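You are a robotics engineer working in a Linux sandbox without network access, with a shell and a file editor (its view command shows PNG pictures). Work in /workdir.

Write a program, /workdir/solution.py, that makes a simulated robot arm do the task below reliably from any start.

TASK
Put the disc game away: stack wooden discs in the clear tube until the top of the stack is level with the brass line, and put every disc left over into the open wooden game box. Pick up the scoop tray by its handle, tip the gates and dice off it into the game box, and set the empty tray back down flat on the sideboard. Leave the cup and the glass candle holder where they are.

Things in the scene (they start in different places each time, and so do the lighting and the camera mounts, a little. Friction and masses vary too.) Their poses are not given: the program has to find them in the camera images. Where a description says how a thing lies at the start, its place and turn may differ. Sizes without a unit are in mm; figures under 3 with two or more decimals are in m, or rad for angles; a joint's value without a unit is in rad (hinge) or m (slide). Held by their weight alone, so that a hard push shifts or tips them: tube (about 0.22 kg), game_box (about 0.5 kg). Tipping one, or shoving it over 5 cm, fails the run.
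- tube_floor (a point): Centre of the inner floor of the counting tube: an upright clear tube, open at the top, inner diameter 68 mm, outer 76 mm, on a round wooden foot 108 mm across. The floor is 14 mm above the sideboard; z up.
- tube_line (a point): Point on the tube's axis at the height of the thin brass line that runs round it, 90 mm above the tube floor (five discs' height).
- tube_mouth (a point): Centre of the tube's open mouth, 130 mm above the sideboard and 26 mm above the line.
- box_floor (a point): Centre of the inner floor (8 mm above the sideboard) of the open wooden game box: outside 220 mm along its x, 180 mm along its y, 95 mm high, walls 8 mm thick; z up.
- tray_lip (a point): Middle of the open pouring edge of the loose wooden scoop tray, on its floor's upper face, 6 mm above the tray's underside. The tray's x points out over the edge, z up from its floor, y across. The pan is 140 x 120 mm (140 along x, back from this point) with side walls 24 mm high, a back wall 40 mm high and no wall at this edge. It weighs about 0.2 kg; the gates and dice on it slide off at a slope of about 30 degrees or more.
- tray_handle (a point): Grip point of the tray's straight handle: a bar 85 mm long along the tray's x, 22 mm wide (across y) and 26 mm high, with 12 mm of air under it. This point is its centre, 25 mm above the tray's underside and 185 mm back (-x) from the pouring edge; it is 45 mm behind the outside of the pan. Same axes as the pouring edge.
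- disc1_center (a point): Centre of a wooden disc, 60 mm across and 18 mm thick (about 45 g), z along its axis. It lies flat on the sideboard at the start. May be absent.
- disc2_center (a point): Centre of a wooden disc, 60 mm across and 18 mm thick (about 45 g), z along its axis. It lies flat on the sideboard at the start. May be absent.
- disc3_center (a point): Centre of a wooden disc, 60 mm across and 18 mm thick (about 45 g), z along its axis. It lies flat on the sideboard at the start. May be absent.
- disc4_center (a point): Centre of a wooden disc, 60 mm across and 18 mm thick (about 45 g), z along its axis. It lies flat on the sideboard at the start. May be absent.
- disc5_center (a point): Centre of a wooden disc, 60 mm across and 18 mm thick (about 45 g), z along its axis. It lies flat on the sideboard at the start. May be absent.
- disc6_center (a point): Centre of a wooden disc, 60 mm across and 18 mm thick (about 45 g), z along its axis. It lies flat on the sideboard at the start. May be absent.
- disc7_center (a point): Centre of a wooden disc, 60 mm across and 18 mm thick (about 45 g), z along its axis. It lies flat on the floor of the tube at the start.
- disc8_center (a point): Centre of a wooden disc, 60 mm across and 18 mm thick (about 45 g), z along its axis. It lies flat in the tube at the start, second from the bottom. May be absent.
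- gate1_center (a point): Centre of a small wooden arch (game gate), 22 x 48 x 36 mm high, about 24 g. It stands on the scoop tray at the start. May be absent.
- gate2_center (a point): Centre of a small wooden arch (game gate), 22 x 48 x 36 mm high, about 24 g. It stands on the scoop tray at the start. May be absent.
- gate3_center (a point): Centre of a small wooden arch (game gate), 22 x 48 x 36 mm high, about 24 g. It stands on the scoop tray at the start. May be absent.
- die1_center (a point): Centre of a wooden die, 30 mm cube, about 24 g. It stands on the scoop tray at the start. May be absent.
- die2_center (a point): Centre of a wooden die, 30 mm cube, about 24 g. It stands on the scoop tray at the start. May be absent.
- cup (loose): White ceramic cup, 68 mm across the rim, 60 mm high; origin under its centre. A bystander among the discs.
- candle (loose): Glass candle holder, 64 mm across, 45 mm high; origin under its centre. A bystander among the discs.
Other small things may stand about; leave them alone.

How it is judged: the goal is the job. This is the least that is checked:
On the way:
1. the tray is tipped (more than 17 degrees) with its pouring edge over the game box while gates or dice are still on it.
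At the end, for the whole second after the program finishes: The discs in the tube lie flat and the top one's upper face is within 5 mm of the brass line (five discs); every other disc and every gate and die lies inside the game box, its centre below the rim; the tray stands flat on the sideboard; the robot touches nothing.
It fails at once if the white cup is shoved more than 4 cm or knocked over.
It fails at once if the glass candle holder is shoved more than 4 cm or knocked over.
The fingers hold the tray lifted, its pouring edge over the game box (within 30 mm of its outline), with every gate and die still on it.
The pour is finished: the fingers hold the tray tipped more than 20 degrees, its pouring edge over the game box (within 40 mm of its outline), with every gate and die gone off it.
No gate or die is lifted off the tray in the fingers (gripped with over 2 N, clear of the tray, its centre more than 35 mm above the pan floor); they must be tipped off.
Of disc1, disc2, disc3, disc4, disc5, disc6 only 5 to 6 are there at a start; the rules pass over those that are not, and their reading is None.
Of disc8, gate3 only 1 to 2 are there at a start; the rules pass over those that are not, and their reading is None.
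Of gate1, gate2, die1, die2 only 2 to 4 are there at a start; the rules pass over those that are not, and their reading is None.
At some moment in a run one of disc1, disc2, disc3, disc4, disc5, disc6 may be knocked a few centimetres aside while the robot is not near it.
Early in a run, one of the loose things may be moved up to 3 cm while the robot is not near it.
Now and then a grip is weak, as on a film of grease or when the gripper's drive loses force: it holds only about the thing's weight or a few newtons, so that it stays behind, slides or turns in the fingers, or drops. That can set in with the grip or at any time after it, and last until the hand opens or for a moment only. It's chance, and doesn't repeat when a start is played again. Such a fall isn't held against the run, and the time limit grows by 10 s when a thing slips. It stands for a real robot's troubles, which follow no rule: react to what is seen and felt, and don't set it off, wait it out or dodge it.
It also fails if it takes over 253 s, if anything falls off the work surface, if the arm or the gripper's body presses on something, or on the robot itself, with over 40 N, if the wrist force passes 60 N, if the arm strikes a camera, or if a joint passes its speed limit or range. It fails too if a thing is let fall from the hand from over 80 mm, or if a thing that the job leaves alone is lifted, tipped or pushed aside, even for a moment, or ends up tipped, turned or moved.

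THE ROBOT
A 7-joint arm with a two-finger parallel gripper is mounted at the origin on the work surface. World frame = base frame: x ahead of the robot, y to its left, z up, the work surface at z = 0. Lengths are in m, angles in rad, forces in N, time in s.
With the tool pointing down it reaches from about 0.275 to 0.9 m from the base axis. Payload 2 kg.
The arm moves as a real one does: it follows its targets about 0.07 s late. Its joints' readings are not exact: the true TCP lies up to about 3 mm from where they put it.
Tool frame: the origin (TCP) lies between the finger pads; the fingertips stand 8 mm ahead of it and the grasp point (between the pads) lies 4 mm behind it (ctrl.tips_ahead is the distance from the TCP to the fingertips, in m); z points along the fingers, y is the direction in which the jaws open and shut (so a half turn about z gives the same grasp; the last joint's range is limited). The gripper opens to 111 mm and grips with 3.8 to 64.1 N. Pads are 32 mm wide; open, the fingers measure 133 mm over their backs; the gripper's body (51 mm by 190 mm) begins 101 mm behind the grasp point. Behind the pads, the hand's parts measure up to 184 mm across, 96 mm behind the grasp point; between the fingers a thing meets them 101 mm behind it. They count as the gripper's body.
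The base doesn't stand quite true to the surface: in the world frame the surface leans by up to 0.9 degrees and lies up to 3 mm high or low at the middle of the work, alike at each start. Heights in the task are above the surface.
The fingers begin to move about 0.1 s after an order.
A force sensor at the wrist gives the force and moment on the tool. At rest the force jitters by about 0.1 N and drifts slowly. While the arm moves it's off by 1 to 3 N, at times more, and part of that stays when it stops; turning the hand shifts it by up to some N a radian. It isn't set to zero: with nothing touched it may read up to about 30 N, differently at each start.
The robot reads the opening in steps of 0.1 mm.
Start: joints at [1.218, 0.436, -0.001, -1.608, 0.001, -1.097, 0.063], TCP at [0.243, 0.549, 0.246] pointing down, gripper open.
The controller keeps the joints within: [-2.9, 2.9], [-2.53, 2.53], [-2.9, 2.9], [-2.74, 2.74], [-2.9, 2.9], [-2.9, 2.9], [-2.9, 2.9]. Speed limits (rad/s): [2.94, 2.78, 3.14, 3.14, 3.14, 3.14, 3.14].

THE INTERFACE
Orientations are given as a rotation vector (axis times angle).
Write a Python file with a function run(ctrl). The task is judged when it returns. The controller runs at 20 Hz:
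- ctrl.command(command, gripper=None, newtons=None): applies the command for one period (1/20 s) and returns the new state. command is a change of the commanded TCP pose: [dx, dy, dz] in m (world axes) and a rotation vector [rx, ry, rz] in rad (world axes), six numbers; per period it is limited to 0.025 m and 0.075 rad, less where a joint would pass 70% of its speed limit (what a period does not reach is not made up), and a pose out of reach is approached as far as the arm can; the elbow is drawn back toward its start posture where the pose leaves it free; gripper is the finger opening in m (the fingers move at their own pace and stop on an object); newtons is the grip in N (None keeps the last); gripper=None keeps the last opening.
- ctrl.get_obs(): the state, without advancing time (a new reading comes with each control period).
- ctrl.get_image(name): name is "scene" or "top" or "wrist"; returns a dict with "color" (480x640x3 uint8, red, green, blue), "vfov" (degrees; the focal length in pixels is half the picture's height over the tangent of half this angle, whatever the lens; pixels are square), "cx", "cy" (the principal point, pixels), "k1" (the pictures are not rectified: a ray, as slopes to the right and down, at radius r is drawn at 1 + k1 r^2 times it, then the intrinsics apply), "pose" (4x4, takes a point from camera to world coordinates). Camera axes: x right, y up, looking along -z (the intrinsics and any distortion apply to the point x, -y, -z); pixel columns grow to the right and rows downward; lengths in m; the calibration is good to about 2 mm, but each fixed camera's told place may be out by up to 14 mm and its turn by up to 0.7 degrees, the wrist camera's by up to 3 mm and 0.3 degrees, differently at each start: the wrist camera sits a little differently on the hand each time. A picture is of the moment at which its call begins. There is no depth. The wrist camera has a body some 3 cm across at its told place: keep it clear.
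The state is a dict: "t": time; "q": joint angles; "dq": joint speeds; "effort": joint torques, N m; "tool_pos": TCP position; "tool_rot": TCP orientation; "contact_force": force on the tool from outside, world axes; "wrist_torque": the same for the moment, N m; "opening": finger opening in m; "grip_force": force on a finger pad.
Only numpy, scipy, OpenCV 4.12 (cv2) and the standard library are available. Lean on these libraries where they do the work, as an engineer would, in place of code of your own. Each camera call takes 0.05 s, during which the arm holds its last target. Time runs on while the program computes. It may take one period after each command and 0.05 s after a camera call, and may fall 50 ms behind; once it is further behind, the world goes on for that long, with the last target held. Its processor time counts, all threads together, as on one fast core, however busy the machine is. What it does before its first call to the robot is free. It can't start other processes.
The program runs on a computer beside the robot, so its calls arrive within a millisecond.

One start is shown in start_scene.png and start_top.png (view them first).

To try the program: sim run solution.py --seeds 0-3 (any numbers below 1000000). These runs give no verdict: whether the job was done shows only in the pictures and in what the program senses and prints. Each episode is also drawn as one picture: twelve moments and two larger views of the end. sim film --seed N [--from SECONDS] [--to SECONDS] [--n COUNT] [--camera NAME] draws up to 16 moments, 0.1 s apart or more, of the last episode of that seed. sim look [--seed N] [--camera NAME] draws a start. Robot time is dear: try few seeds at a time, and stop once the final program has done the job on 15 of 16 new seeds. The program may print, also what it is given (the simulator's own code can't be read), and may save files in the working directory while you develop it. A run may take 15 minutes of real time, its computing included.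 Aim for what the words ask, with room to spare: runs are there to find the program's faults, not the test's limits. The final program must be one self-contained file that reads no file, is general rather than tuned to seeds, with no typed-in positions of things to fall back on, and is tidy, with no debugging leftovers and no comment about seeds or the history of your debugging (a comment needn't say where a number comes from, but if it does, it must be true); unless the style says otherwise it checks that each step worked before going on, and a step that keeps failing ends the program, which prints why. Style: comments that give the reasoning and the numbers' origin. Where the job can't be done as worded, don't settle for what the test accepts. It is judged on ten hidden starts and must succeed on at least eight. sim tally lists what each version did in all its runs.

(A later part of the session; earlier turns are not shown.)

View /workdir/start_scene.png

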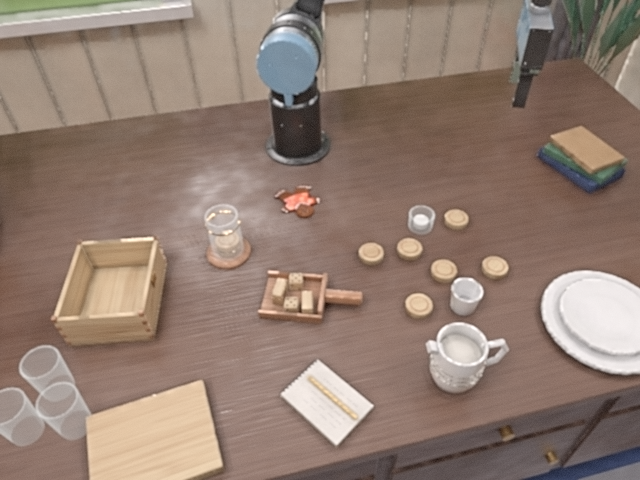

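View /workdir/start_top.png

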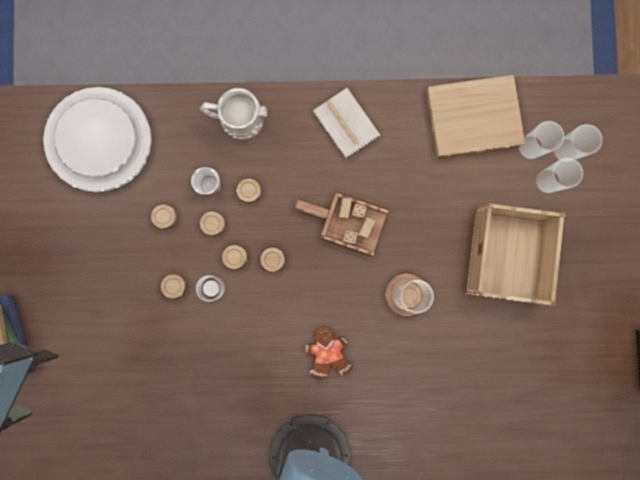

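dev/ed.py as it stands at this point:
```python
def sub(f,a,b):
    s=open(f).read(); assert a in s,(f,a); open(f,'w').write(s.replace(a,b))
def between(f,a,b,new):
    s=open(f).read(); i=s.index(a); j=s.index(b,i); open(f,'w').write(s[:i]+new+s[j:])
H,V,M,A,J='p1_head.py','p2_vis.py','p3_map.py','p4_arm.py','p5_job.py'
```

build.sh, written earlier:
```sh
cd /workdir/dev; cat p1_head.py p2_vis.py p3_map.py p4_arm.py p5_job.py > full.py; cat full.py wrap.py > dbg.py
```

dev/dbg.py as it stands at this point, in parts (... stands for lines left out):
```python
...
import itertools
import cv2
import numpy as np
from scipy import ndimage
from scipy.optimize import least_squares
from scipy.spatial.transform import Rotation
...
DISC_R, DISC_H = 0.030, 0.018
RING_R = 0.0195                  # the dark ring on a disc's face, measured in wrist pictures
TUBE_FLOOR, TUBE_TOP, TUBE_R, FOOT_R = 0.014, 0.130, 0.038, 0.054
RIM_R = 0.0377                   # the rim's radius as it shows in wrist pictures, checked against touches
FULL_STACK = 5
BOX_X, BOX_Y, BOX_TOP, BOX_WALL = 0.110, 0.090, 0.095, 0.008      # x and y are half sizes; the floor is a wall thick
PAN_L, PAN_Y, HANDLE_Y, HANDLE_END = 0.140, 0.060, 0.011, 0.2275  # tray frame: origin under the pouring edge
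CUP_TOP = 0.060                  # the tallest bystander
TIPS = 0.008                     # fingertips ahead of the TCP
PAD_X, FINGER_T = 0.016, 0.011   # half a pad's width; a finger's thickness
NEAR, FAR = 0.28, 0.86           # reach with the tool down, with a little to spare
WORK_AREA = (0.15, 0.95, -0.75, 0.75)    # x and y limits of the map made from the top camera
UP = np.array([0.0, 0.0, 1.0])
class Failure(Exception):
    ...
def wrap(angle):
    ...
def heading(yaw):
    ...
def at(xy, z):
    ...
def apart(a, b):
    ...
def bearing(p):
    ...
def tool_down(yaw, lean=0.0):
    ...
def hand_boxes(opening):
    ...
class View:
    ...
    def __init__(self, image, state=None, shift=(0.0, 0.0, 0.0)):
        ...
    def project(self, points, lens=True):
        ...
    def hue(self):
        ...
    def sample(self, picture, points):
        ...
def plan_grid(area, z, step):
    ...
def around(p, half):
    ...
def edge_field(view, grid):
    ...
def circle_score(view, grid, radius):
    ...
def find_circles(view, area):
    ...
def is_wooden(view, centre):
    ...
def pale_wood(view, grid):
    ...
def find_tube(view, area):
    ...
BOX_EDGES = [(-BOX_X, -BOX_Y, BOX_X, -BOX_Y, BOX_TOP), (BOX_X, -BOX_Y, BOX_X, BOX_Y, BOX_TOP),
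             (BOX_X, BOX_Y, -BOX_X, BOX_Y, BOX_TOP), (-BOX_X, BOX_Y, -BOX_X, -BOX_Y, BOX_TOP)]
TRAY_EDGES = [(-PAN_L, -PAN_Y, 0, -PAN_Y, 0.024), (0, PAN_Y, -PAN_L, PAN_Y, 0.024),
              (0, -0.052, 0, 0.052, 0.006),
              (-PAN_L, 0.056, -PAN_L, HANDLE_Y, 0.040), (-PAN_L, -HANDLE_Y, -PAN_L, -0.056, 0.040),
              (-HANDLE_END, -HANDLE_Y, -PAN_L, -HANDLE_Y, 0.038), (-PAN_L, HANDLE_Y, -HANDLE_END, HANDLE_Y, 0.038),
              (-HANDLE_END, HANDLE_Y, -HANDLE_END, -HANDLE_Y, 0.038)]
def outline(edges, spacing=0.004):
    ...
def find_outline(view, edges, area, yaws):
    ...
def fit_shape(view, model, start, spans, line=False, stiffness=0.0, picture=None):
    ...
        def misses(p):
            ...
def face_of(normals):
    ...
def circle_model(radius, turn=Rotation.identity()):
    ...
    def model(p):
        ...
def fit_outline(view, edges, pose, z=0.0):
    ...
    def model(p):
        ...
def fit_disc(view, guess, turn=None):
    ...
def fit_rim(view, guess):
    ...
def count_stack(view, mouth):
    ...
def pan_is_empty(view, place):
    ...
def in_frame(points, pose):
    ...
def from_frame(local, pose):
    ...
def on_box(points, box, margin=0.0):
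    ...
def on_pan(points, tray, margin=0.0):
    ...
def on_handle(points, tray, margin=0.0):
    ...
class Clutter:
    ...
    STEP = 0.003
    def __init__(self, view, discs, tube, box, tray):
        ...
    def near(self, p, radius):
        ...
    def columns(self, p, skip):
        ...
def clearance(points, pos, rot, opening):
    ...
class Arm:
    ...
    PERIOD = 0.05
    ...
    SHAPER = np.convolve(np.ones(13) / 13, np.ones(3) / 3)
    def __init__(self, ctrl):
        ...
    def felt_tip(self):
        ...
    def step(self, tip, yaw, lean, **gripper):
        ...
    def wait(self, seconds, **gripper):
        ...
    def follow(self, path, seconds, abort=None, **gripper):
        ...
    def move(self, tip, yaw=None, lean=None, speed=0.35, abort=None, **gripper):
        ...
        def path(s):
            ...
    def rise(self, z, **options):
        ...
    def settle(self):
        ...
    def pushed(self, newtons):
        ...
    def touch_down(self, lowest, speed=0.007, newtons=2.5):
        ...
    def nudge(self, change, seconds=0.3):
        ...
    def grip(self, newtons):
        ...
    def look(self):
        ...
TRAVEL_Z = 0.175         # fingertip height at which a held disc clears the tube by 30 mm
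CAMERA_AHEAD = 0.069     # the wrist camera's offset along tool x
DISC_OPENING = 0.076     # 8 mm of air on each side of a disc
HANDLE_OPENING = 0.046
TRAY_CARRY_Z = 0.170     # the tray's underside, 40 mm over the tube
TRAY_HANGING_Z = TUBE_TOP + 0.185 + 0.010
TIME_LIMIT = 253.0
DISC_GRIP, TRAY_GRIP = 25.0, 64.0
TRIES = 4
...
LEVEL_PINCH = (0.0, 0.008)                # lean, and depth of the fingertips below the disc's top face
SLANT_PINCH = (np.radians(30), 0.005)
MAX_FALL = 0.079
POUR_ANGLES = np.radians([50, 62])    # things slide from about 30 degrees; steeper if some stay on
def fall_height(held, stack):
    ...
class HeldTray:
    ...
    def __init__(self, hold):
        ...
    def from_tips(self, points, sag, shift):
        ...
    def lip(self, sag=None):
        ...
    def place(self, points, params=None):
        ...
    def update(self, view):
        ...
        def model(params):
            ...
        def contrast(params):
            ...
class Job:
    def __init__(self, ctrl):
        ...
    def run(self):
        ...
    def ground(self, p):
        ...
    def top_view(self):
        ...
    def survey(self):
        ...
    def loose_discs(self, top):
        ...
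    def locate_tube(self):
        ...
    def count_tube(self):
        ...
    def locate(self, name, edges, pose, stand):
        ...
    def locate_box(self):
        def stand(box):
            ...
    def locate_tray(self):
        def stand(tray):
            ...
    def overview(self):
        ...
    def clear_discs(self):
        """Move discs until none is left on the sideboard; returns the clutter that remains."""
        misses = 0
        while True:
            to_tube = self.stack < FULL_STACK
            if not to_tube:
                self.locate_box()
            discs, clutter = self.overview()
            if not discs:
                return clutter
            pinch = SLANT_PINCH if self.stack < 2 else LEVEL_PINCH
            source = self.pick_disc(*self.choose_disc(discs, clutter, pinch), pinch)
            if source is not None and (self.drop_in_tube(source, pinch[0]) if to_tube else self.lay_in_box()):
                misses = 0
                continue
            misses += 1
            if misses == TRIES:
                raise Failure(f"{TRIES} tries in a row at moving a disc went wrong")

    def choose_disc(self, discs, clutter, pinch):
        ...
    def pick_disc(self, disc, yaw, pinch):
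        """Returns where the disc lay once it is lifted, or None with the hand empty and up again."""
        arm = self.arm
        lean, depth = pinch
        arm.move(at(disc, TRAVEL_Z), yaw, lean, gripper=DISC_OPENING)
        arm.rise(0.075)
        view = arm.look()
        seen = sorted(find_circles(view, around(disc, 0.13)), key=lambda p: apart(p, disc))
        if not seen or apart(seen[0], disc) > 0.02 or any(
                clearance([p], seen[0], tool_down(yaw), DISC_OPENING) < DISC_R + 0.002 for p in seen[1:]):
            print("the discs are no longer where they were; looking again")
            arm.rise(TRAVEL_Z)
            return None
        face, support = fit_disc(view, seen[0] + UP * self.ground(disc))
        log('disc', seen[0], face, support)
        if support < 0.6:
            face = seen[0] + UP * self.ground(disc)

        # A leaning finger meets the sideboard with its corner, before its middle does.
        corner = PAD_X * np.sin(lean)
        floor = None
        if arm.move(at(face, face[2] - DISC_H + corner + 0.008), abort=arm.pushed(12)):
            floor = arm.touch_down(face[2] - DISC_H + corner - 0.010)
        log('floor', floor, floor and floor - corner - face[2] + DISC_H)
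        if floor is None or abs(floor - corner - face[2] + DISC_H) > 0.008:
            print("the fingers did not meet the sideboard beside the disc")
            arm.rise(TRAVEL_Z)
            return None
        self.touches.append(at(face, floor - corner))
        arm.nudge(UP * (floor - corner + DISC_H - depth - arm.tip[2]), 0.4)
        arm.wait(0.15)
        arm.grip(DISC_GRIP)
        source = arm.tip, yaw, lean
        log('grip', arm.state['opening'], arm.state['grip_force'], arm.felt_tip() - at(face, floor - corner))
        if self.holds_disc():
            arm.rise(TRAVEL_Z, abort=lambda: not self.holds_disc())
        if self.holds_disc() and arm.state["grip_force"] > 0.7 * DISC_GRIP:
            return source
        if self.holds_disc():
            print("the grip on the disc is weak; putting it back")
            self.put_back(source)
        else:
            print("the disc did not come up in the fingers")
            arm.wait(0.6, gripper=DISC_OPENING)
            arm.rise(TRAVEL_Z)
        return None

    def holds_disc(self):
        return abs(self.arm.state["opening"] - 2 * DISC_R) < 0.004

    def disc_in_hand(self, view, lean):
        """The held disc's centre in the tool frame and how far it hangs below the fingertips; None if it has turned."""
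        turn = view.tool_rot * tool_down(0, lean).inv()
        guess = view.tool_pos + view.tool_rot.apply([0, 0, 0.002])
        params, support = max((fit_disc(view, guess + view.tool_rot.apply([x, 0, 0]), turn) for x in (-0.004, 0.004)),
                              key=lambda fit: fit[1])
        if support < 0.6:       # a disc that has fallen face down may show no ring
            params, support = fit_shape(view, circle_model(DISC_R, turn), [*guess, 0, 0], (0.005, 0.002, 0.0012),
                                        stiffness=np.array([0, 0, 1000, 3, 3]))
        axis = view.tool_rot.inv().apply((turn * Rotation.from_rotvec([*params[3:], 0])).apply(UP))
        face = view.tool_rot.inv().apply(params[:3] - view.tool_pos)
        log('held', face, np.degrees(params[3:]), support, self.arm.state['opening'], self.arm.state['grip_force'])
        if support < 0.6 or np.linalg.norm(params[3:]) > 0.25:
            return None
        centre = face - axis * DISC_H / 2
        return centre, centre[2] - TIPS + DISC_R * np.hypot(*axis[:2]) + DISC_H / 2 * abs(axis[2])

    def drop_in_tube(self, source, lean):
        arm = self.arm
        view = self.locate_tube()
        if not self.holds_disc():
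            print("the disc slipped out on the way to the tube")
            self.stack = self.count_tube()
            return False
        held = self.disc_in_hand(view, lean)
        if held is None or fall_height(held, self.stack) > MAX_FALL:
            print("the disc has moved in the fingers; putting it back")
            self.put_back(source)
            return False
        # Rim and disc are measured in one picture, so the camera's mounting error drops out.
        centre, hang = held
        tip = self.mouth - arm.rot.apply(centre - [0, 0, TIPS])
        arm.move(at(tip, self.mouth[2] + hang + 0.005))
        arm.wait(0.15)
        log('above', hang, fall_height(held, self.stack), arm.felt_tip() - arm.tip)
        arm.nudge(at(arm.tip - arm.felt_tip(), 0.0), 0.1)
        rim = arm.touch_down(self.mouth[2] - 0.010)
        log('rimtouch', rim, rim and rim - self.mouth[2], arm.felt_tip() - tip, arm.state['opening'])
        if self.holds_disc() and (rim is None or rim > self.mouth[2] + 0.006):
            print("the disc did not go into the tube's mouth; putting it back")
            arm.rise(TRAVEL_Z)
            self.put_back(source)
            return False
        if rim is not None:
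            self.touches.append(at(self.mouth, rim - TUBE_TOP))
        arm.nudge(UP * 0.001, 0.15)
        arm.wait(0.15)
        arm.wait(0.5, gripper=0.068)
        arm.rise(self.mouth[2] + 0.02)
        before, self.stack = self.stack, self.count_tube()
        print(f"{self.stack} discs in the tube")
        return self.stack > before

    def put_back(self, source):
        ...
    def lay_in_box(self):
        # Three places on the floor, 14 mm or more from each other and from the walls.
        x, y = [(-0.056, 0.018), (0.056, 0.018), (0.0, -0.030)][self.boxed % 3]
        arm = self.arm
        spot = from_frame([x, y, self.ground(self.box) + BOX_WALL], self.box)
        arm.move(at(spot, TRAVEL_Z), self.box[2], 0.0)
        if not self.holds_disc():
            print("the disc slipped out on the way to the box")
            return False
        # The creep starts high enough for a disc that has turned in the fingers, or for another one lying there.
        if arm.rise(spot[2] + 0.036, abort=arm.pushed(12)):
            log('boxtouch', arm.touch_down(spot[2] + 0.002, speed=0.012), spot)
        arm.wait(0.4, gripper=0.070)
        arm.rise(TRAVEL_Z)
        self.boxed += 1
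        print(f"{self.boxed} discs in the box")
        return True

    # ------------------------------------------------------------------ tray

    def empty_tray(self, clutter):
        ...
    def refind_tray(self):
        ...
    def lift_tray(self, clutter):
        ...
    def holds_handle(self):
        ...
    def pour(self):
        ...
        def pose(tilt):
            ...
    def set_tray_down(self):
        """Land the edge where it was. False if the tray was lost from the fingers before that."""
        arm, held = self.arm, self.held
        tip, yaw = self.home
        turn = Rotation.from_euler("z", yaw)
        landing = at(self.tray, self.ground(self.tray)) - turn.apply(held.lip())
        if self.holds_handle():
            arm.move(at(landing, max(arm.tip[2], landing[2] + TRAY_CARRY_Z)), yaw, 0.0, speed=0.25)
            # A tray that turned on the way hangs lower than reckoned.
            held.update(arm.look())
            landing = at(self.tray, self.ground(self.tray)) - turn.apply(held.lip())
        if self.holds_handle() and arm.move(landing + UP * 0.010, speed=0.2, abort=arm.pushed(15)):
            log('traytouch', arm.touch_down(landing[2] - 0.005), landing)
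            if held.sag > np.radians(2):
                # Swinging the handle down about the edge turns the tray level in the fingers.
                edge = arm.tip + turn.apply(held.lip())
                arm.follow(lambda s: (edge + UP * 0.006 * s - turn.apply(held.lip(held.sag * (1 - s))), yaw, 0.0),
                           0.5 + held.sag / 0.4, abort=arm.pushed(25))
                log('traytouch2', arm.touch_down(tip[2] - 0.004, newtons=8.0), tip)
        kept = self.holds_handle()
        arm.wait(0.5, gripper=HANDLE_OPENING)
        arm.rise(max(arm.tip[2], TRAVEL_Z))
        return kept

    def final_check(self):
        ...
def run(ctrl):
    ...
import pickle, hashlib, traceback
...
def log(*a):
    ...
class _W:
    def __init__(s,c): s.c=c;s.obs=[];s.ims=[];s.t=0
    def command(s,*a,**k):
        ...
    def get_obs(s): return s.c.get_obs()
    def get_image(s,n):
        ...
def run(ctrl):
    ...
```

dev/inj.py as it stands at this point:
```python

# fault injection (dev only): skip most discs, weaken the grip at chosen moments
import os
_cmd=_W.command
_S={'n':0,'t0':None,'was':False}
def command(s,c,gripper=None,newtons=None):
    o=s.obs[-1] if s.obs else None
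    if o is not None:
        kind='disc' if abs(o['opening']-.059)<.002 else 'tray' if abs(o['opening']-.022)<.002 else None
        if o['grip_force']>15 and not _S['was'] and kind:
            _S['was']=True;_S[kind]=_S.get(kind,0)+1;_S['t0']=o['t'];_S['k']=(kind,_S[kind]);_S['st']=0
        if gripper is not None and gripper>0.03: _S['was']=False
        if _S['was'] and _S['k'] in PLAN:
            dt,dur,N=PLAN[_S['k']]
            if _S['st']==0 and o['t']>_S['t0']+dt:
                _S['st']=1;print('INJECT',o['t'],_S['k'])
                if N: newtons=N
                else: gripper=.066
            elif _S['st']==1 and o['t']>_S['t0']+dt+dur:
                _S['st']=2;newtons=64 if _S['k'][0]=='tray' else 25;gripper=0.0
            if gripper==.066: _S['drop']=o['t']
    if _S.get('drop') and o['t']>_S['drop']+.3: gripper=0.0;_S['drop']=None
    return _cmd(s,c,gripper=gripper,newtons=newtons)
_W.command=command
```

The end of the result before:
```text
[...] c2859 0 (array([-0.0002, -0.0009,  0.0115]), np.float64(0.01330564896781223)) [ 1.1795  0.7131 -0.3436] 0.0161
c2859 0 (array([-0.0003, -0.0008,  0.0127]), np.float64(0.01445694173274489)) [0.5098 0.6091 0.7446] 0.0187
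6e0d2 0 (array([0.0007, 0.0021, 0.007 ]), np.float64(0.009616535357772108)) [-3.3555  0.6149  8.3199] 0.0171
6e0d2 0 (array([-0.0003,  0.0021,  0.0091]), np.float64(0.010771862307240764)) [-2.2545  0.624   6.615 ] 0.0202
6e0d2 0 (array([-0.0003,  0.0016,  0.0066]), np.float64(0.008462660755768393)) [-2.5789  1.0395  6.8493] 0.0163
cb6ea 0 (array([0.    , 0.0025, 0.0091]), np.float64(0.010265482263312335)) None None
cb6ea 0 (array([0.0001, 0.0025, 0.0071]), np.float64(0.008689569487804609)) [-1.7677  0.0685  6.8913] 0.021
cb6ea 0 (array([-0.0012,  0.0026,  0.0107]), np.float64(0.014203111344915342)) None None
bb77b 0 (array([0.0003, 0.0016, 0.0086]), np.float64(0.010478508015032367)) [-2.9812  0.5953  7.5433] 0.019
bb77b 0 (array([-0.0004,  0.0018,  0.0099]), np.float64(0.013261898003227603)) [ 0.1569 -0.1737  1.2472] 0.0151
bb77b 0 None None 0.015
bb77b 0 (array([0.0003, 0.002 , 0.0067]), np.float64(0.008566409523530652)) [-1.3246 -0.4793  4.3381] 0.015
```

```bash
cd /workdir/dev; python3 - <<'E'
from ed import *
between(J,"        if support < 0.6:       # a disc","        axis = view.tool_rot","")
between(J,"            source = self.pick_disc(","            misses += 1",'''            picked = self.pick_disc(*self.choose_disc(discs, clutter, pinch), pinch)
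            if picked is not None:
                source, ringed = picked
                # A disc that has fallen face down shows no ring to aim by, so it is taken as one of the spares.
                if to_tube and (ringed or len(discs) <= FULL_STACK - self.stack):
                    placed = self.drop_in_tube(source)
                else:
                    placed = self.lay_in_box()
                if placed:
                    misses = 0
                    continue
''')
sub(J,"def drop_in_tube(self, source, lean):","def drop_in_tube(self, source):")
sub(J,"held = self.disc_in_hand(view, lean)","held = self.disc_in_hand(view, lean=source[2])")
sub(J,'"""Returns where the disc lay once it is lifted, or None with the hand empty and up again."""',
 '"""Lift a disc. Returns the pose it was gripped in and whether it shows its ring, or None with an empty hand."""')
between(J,"        if support < 0.6:\n            face = seen[0]","        arm.wait(0.15)\n        arm.grip(DISC_GRIP)",'''        ringed = support > 0.6
        if not ringed:
            face = seen[0] + UP * self.ground(disc)

        floor = face[2] - DISC_H
        if floor > self.ground(disc) + 0.009:      # it has fallen on top of something, so sight must do
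            arm.move(face - UP * depth, speed=0.05, abort=arm.pushed(6))
        else:
            floor = self.feel_floor(at(face, floor))
            if floor is None:
                print("the fingers did not meet the sideboard beside the disc")
                arm.rise(TRAVEL_Z)
                return None
            arm.nudge(UP * (floor + DISC_H - depth - arm.tip[2]), 0.4)
''')
sub(J,"        log('grip', arm.state['opening'], arm.state['grip_force'], arm.felt_tip() - at(face, floor - corner))\n","        log('grip', arm.state['opening'], arm.state['grip_force'], arm.felt_tip() - at(face, floor))\n")
sub(J,"            return source\n","            return source, ringed\n")
sub(J,"    def holds_disc(self):",'''    def feel_floor(self, seen):
        """Touch the sideboard at the point `seen`; its height, or None if it isn't about there."""
        arm = self.arm
        corner = PAD_X * np.sin(arm.lean)       # a leaning finger lands on its corner
        if not arm.move(seen + UP * (corner + 0.008), abort=arm.pushed(12)):
            return None
        height = arm.touch_down(seen[2] + corner - 0.009)
        log('floor', height, height and height - corner - seen[2])
        if height is None or height - corner > seen[2] + 0.007:
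            return None
        self.touches.append(at(seen, height - corner))
        return height - corner

    def holds_disc(self):''')
between(J,"        if self.holds_disc() and (rim is None","        before, self.stack",'''        if not self.holds_disc():
            # The fingers have shut and may be inside the tube: they must come out before they open.
            print("the disc slipped out over the tube")
        elif rim is None or rim > self.mouth[2] + 0.0075:
            print("the disc did not go into the tube's mouth; putting it back")
            arm.rise(TRAVEL_Z)
            self.put_back(source)
            return False
        else:
            self.touches.append(at(self.mouth, rim - TUBE_TOP))
            arm.nudge(UP * 0.001, 0.15)       # or the opening fingers would drag the tube
            arm.wait(0.15)
            arm.wait(0.5, gripper=0.068)
        arm.rise(self.mouth[2] + 0.025)
''')
sub(J,"if held.sag > np.radians(2):","if held.sag > np.radians(2.5):")
sub(J,"landing + UP * 0.010, speed","landing + UP * 0.012, speed")
sub(J,"arm.touch_down(landing[2] - 0.005)","arm.touch_down(max(landing[2] - 0.012, tip[2] - 0.004))")
E
sh build.sh
(cat dbg.py; echo "PLAN={('disc',2):(5.2,9,0),('tray',1):(8.0,30,6)}"; sed "s/if gripper is not None and gripper>0.03: _S\['was'\]=False/if o['grip_force']<1: _S['was']=False/" inj.py; cat <<'E'
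_cs=count_stack
_n=[0]
def count_stack(v,m):
    _n[0]+=1
    return None if _n[0] in (1,3) else _cs(v,m)
E
) > i1.py
cd ..; sim run dev/i1.py --seeds 3 | grep -v -E '\] (rim|disc|box|above|held|grip) '; sim run dev/dbg.py --seeds 5,8,12,13,15,16,17,18 > dev/out.txt;  grep -v -E '\] (rim|disc|floor|box|above|held|grip|rimtouch|boxtouch|choose|count|tray|hold) |discs in the' dev/out.txt
```

```text
seed 3: ran (169.27 s, 3.27 s of it while the program computed)
  peaks (forces smoothed over 0.04 s; joint_speed as a share of its limit): {'wrist_N': 28.96, 'joint_speed': 0.39}
  printed:
    the top of the stack is unclear; feeling for it
      [14.7] felt 2.1705
      [16.1] shifts [0.0035 0.0137 0.    ] [0.0005 0.014  0.    ]
    2 discs in the tube, 6 on the sideboard
      [16.1] choose 6 [0.452 0.18  0.018] 0.379 0.0531
      [22.3] floor -0.0005 0.0003
      [30.5] rimtouch 0.1338 -0.0001 [-0.0004 -0.0002 -0.003 ] 0.059
      [33.3] count 2.9584 1.0
    3 discs in the tube
      [34.7] choose 5 [0.624 0.172 0.018] 0.269 0.0492
      [40.9] floor -0.001 -0.0013
    INJECT 46.9167 ('disc', 2)
      [50.4] rimtouch None None [-0.0004 -0.0002 -0.011 ] 0.0005
    the disc slipped out over the tube
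    the top of the stack is unclear; feeling for it
      [58.9] felt 3.9729
    4 discs in the tube
      [60.1] choose 4 [0.546 0.276 0.018] 0.468 0.0677
      [66.4] floor -0.0019 0.0004
      [75.3] rimtouch 0.1338 -0.0001 [-0.0006 -0.0001 -0.0041] 0.059
      [78.1] count 4.9714 1.0
    5 discs in the tube
      [79.7] choose 3 [0.38  0.336 0.018] 0.724 0.1507
      [86.4] floor -0.0019 -0.0001
      [94.7] boxtouch 0.023 [ 0.5333 -0.278   0.0129]
    1 discs in the box
      [97.3] choose 2 [0.516 0.476 0.018] 0.7451 0.0791
      [104.4] floor -0.0039 -0.0001
      [113.1] boxtouch 0.0229 [ 0.6451 -0.2818  0.0128]
    2 discs in the box
      [116.0] choose 1 [0.638 0.338 0.018] 0.8363 0.0296
      [122.6] floor -0.003 -0.0003
      [131.0] boxtouch 0.0235 [ 0.5877 -0.3279  0.0128]
    3 discs in the box
      [136.6] tray [ 0.6125 -0.0913 -1.2566] [ 0.6065 -0.0913 -1.2566] [ 0.6056 -0.0929 -1.277 ] 0.9281
      [136.6] hold [-0.166  0.     0.01 ] [0.059 0.059 0.06  0.067 0.067 0.068 0.073 0.073 0.077]
      [140.2] sag 0.0938 [ 0.0009 -0.0016 -0.0023] [0.71 0.71]
      [143.2] sag 1.0599 [ 0.0011 -0.0019 -0.0008] [0.59 0.59]
    INJECT 147.0833 ('tray', 1)
      [149.4] sag 58.6855 [ 0.0069 -0.0013 -0.0116] [0.03 0.37]
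      [151.0] sag 58.3328 [ 0.0071 -0.0011 -0.0107] [0.6  0.58]
      [155.1] traytouch 0.1474 [ 0.5828 -0.0245  0.15  ]
      [161.4] traytouch2 0.009 [0.5575 0.066  0.0123]
      [164.1] tray [ 0.6056 -0.0929 -1.277 ] [ 0.6056 -0.0929 -1.2421] [ 0.6047 -0.0943 -1.259 ] 0.9401
      [164.1] pan 0
    the tray is empty and stands on the sideboard
      [166.2] count 4.9743 1.0
      [167.7] stray 0
    done
    LOG 6c174
seed 3 drawn, picture: /workdir/pics/film_30_3.png
1 run
seed 5: ran (185.52 s, 3.52 s of it while the program computed)
  peaks (forces smoothed over 0.04 s; joint_speed as a share of its limit): {'wrist_N': 17.77, 'joint_speed': 0.36}
  printed:
      [7.0] shifts [0.0046 0.0015 0.    ] [ 0.011  -0.0038  0.    ]
    the grip on the disc is weak; putting it back
    the grip on the disc is weak; putting it back
      [160.6] sag -0.3934 [ 0.0012 -0.0018 -0.0034] [0.71 0.71]
      [163.5] sag 1.1212 [ 0.0009 -0.0021 -0.0038] [0.72 0.72]
      [170.5] sag -0.6345 [ 0.0015 -0.0021 -0.0049] [0.78 0.78]
      [170.5] pan 0
      [172.3] sag -1.1343 [ 0.0016 -0.0022 -0.0054] [0.76 0.76]
      [176.3] traytouch 0.0157 [ 0.5586 -0.12    0.0135]
      [179.0] pan 0
    the tray is empty and stands on the sideboard
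      [183.8] stray 0
    done
    LOG e4d2b
seed 8: ran (145.17 s, 3.82 s of it while the program computed)
  peaks (forces smoothed over 0.04 s; joint_speed as a share of its limit): {'wrist_N': 15.9, 'joint_speed': 0.37}
  printed:
      [7.4] shifts [0.0004 0.0104 0.    ] [0.0026 0.0138 0.    ]
    the disc did not come up in the fingers
      [121.0] sag 0.0391 [ 0.0007 -0.0013 -0.003 ] [0.7 0.7]
      [123.8] sag 0.1375 [ 0.0012 -0.0014 -0.003 ] [0.69 0.7 ]
      [130.2] sag 0.8263 [ 0.0011 -0.0006 -0.0032] [0.82 0.82]
      [130.2] pan 0
      [132.0] sag 1.5259 [ 0.0013 -0.0007 -0.002 ] [0.72 0.72]
      [136.4] traytouch 0.0173 [ 0.564  -0.0743  0.0179]
      [139.1] pan 0
    the tray is empty and stands on the sideboard
      [143.5] stray 0
    done
    LOG f42cb
seed 12: ran (147.21 s, 3.06 s of it while the program computed)
  peaks (forces smoothed over 0.04 s; joint_speed as a share of its limit): {'wrist_N': 18.91, 'joint_speed': 0.38}
  printed:
      [6.2] shifts [ 0.0018 -0.0065  0.    ] [ 0.0045 -0.0093  0.    ]
      [123.0] sag -0.9395 [ 0.0009 -0.0017 -0.0014] [0.68 0.68]
      [126.1] sag -0.6383 [ 0.0014 -0.0018 -0.0016] [0.72 0.72]
      [132.5] sag -0.2053 [ 0.0016 -0.0011 -0.0016] [0.82 0.82]
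      [132.5] pan 0
      [134.5] sag 0.2093 [ 0.0017 -0.0013 -0.0013] [0.76 0.76]
      [138.7] traytouch 0.0145 [0.619  0.0698 0.0129]
      [141.4] pan 0
    the tray is empty and stands on the sideboard
      [145.4] stray 0
    done
    LOG 6a8cf
seed 13: ran (148.75 s, 3.65 s of it while the program computed)
  peaks (forces smoothed over 0.04 s; joint_speed as a share of its limit): {'wrist_N': 14.64, 'joint_speed': 0.38}
  printed:
      [7.1] shifts [-0.0076 -0.0062  0.    ] [-0.0091 -0.0078  0.    ]
      [124.8] sag -0.6037 [ 0.0007 -0.0029 -0.0021] [0.7 0.7]
      [127.7] sag 0.3274 [ 0.     -0.003  -0.0018] [0.53 0.53]
      [134.1] sag -0.9926 [ 0.0006 -0.0032 -0.0035] [0.65 0.66]
      [134.1] pan 0
      [135.9] sag 1.1132 [ 0.0006 -0.0035 -0.0016] [0.7 0.7]
      [140.4] traytouch 0.0161 [ 0.6228 -0.1235  0.0173]
      [143.1] pan 0
    the tray is empty and stands on the sideboard
      [146.8] stray 0
    done
    LOG 419f6
seed 15: ran (159.17 s, 4.38 s of it while the program computed)
  peaks (forces smoothed over 0.04 s; joint_speed as a share of its limit): {'wrist_N': 16.4, 'joint_speed': 0.38}
  printed:
      [6.9] shifts [ 0.0031 -0.0003  0.    ] [ 0.0012 -0.0001  0.    ]
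    the disc did not come up in the fingers
      [134.8] sag 0.3163 [ 0.0013  0.0013 -0.0006] [0.62 0.62]
      [138.1] sag 0.7432 [ 0.0021  0.001  -0.0008] [0.69 0.69]
      [144.4] sag 0.2853 [ 0.002   0.0015 -0.0018] [0.73 0.73]
      [144.4] pan 0
      [146.6] sag 1.0368 [ 0.0018  0.0012 -0.0006] [0.68 0.68]
      [151.0] traytouch 0.0144 [0.5502 0.0891 0.015 ]
      [153.7] pan 0
    the tray is empty and stands on the sideboard
      [157.3] stray 0
    done
    LOG 5bb77
seed 16: ran (165.92 s, 3.77 s of it while the program computed)
  peaks (forces smoothed over 0.04 s; joint_speed as a share of its limit): {'wrist_N': 15.03, 'joint_speed': 0.38}
  printed:
      [7.0] shifts [0.0093 0.0128 0.    ] [0.0116 0.015  0.    ]
    the disc has moved in the fingers; putting it back
    the disc did not come up in the fingers
      [140.9] sag -0.4241 [ 0.0003 -0.0016 -0.0009] [0.4 0.4]
      [144.5] sag -0.3332 [ 0.0008 -0.0014 -0.0029] [0.6 0.6]
      [150.8] sag -0.0628 [ 0.0008 -0.0009 -0.0026] [0.62 0.62]
      [150.8] pan 0
      [153.3] sag 0.37 [ 0.0005 -0.0011 -0.0024] [0.66 0.66]
      [157.7] traytouch 0.015 [0.5357 0.1082 0.0152]
      [160.4] pan 0
    the tray is empty and stands on the sideboard
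      [164.2] stray 0
    done
    LOG 3ae47
seed 17: ran (132.72 s, 3.62 s of it while the program computed)
  peaks (forces smoothed over 0.04 s; joint_speed as a share of its limit): {'wrist_N': 13.3, 'joint_speed': 0.38}
  printed:
      [9.0] shifts [ 0.0201 -0.0089  0.    ] [ 0.0194 -0.0098  0.    ]
      [109.0] sag 0.5025 [ 0.0012 -0.0009 -0.0004] [0.7 0.7]
      [111.8] sag -0.2398 [ 0.0013 -0.0012 -0.0014] [0.69 0.69]
      [118.2] sag 0.6672 [ 0.0012 -0.0011 -0.0018] [0.75 0.75]
      [118.2] pan 0
      [119.9] sag 0.8158 [ 0.0012 -0.0013 -0.0015] [0.76 0.76]
      [124.5] traytouch 0.0151 [ 0.644  -0.0506  0.0171]
      [127.2] pan 0
    the tray is empty and stands on the sideboard
      [130.9] stray 0
    done
    LOG 3508f
seed 18: ran (225.87 s, 4.47 s of it while the program computed)
  peaks (forces smoothed over 0.04 s; joint_speed as a share of its limit): {'wrist_N': 48.83, 'joint_speed': 0.4}
  printed:
      [7.0] shifts [-0.0026 -0.0059  0.    ] [-0.0014 -0.011   0.    ]
    the discs are no longer where they were; looking again
    the disc has moved in the fingers; putting it back
    the top of the stack is unclear; feeling for it
      [64.0] felt 2.9689
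    the disc did not come up in the fingers
    the top of the stack is unclear; feeling for it
      [119.0] felt 4.9813
    the disc slipped out on the way to the box
      [195.7] sag 1.2836 [ 0.0004 -0.0018 -0.0011] [0.73 0.73]
      [199.5] sag 0.6587 [ 0.0008 -0.0024 -0.0009] [0.69 0.69]
      [205.8] sag -0.0076 [ 0.0014 -0.0021 -0.002 ] [0.79 0.79]
      [205.8] pan 0
      [208.4] sag -0.0547 [ 0.0013 -0.0021 -0.0022] [0.8 0.8]
      [212.6] traytouch 0.0146 [0.6408 0.0503 0.0133]
      [215.3] pan 0
    the tray is empty and stands on the sideboard
    the top of the stack is unclear; feeling for it
      [222.7] felt 4.9879
      [224.2] stray 0
    done
    LOG ce75d
seed 5 drawn, picture: /workdir/pics/film_38_5.png
seed 8 drawn, picture: /workdir/pics/film_38_8.png
seed 12 drawn, picture: /workdir/pics/film_38_12.png
seed 13 drawn, picture: /workdir/pics/film_38_13.png
seed 15 drawn, picture: /workdir/pics/film_38_15.png
seed 16 drawn, picture: /workdir/pics/film_38_16.png
seed 17 drawn, picture: /workdir/pics/film_38_17.png
seed 18 drawn, picture: /workdir/pics/film_38_18.png
8 run
```

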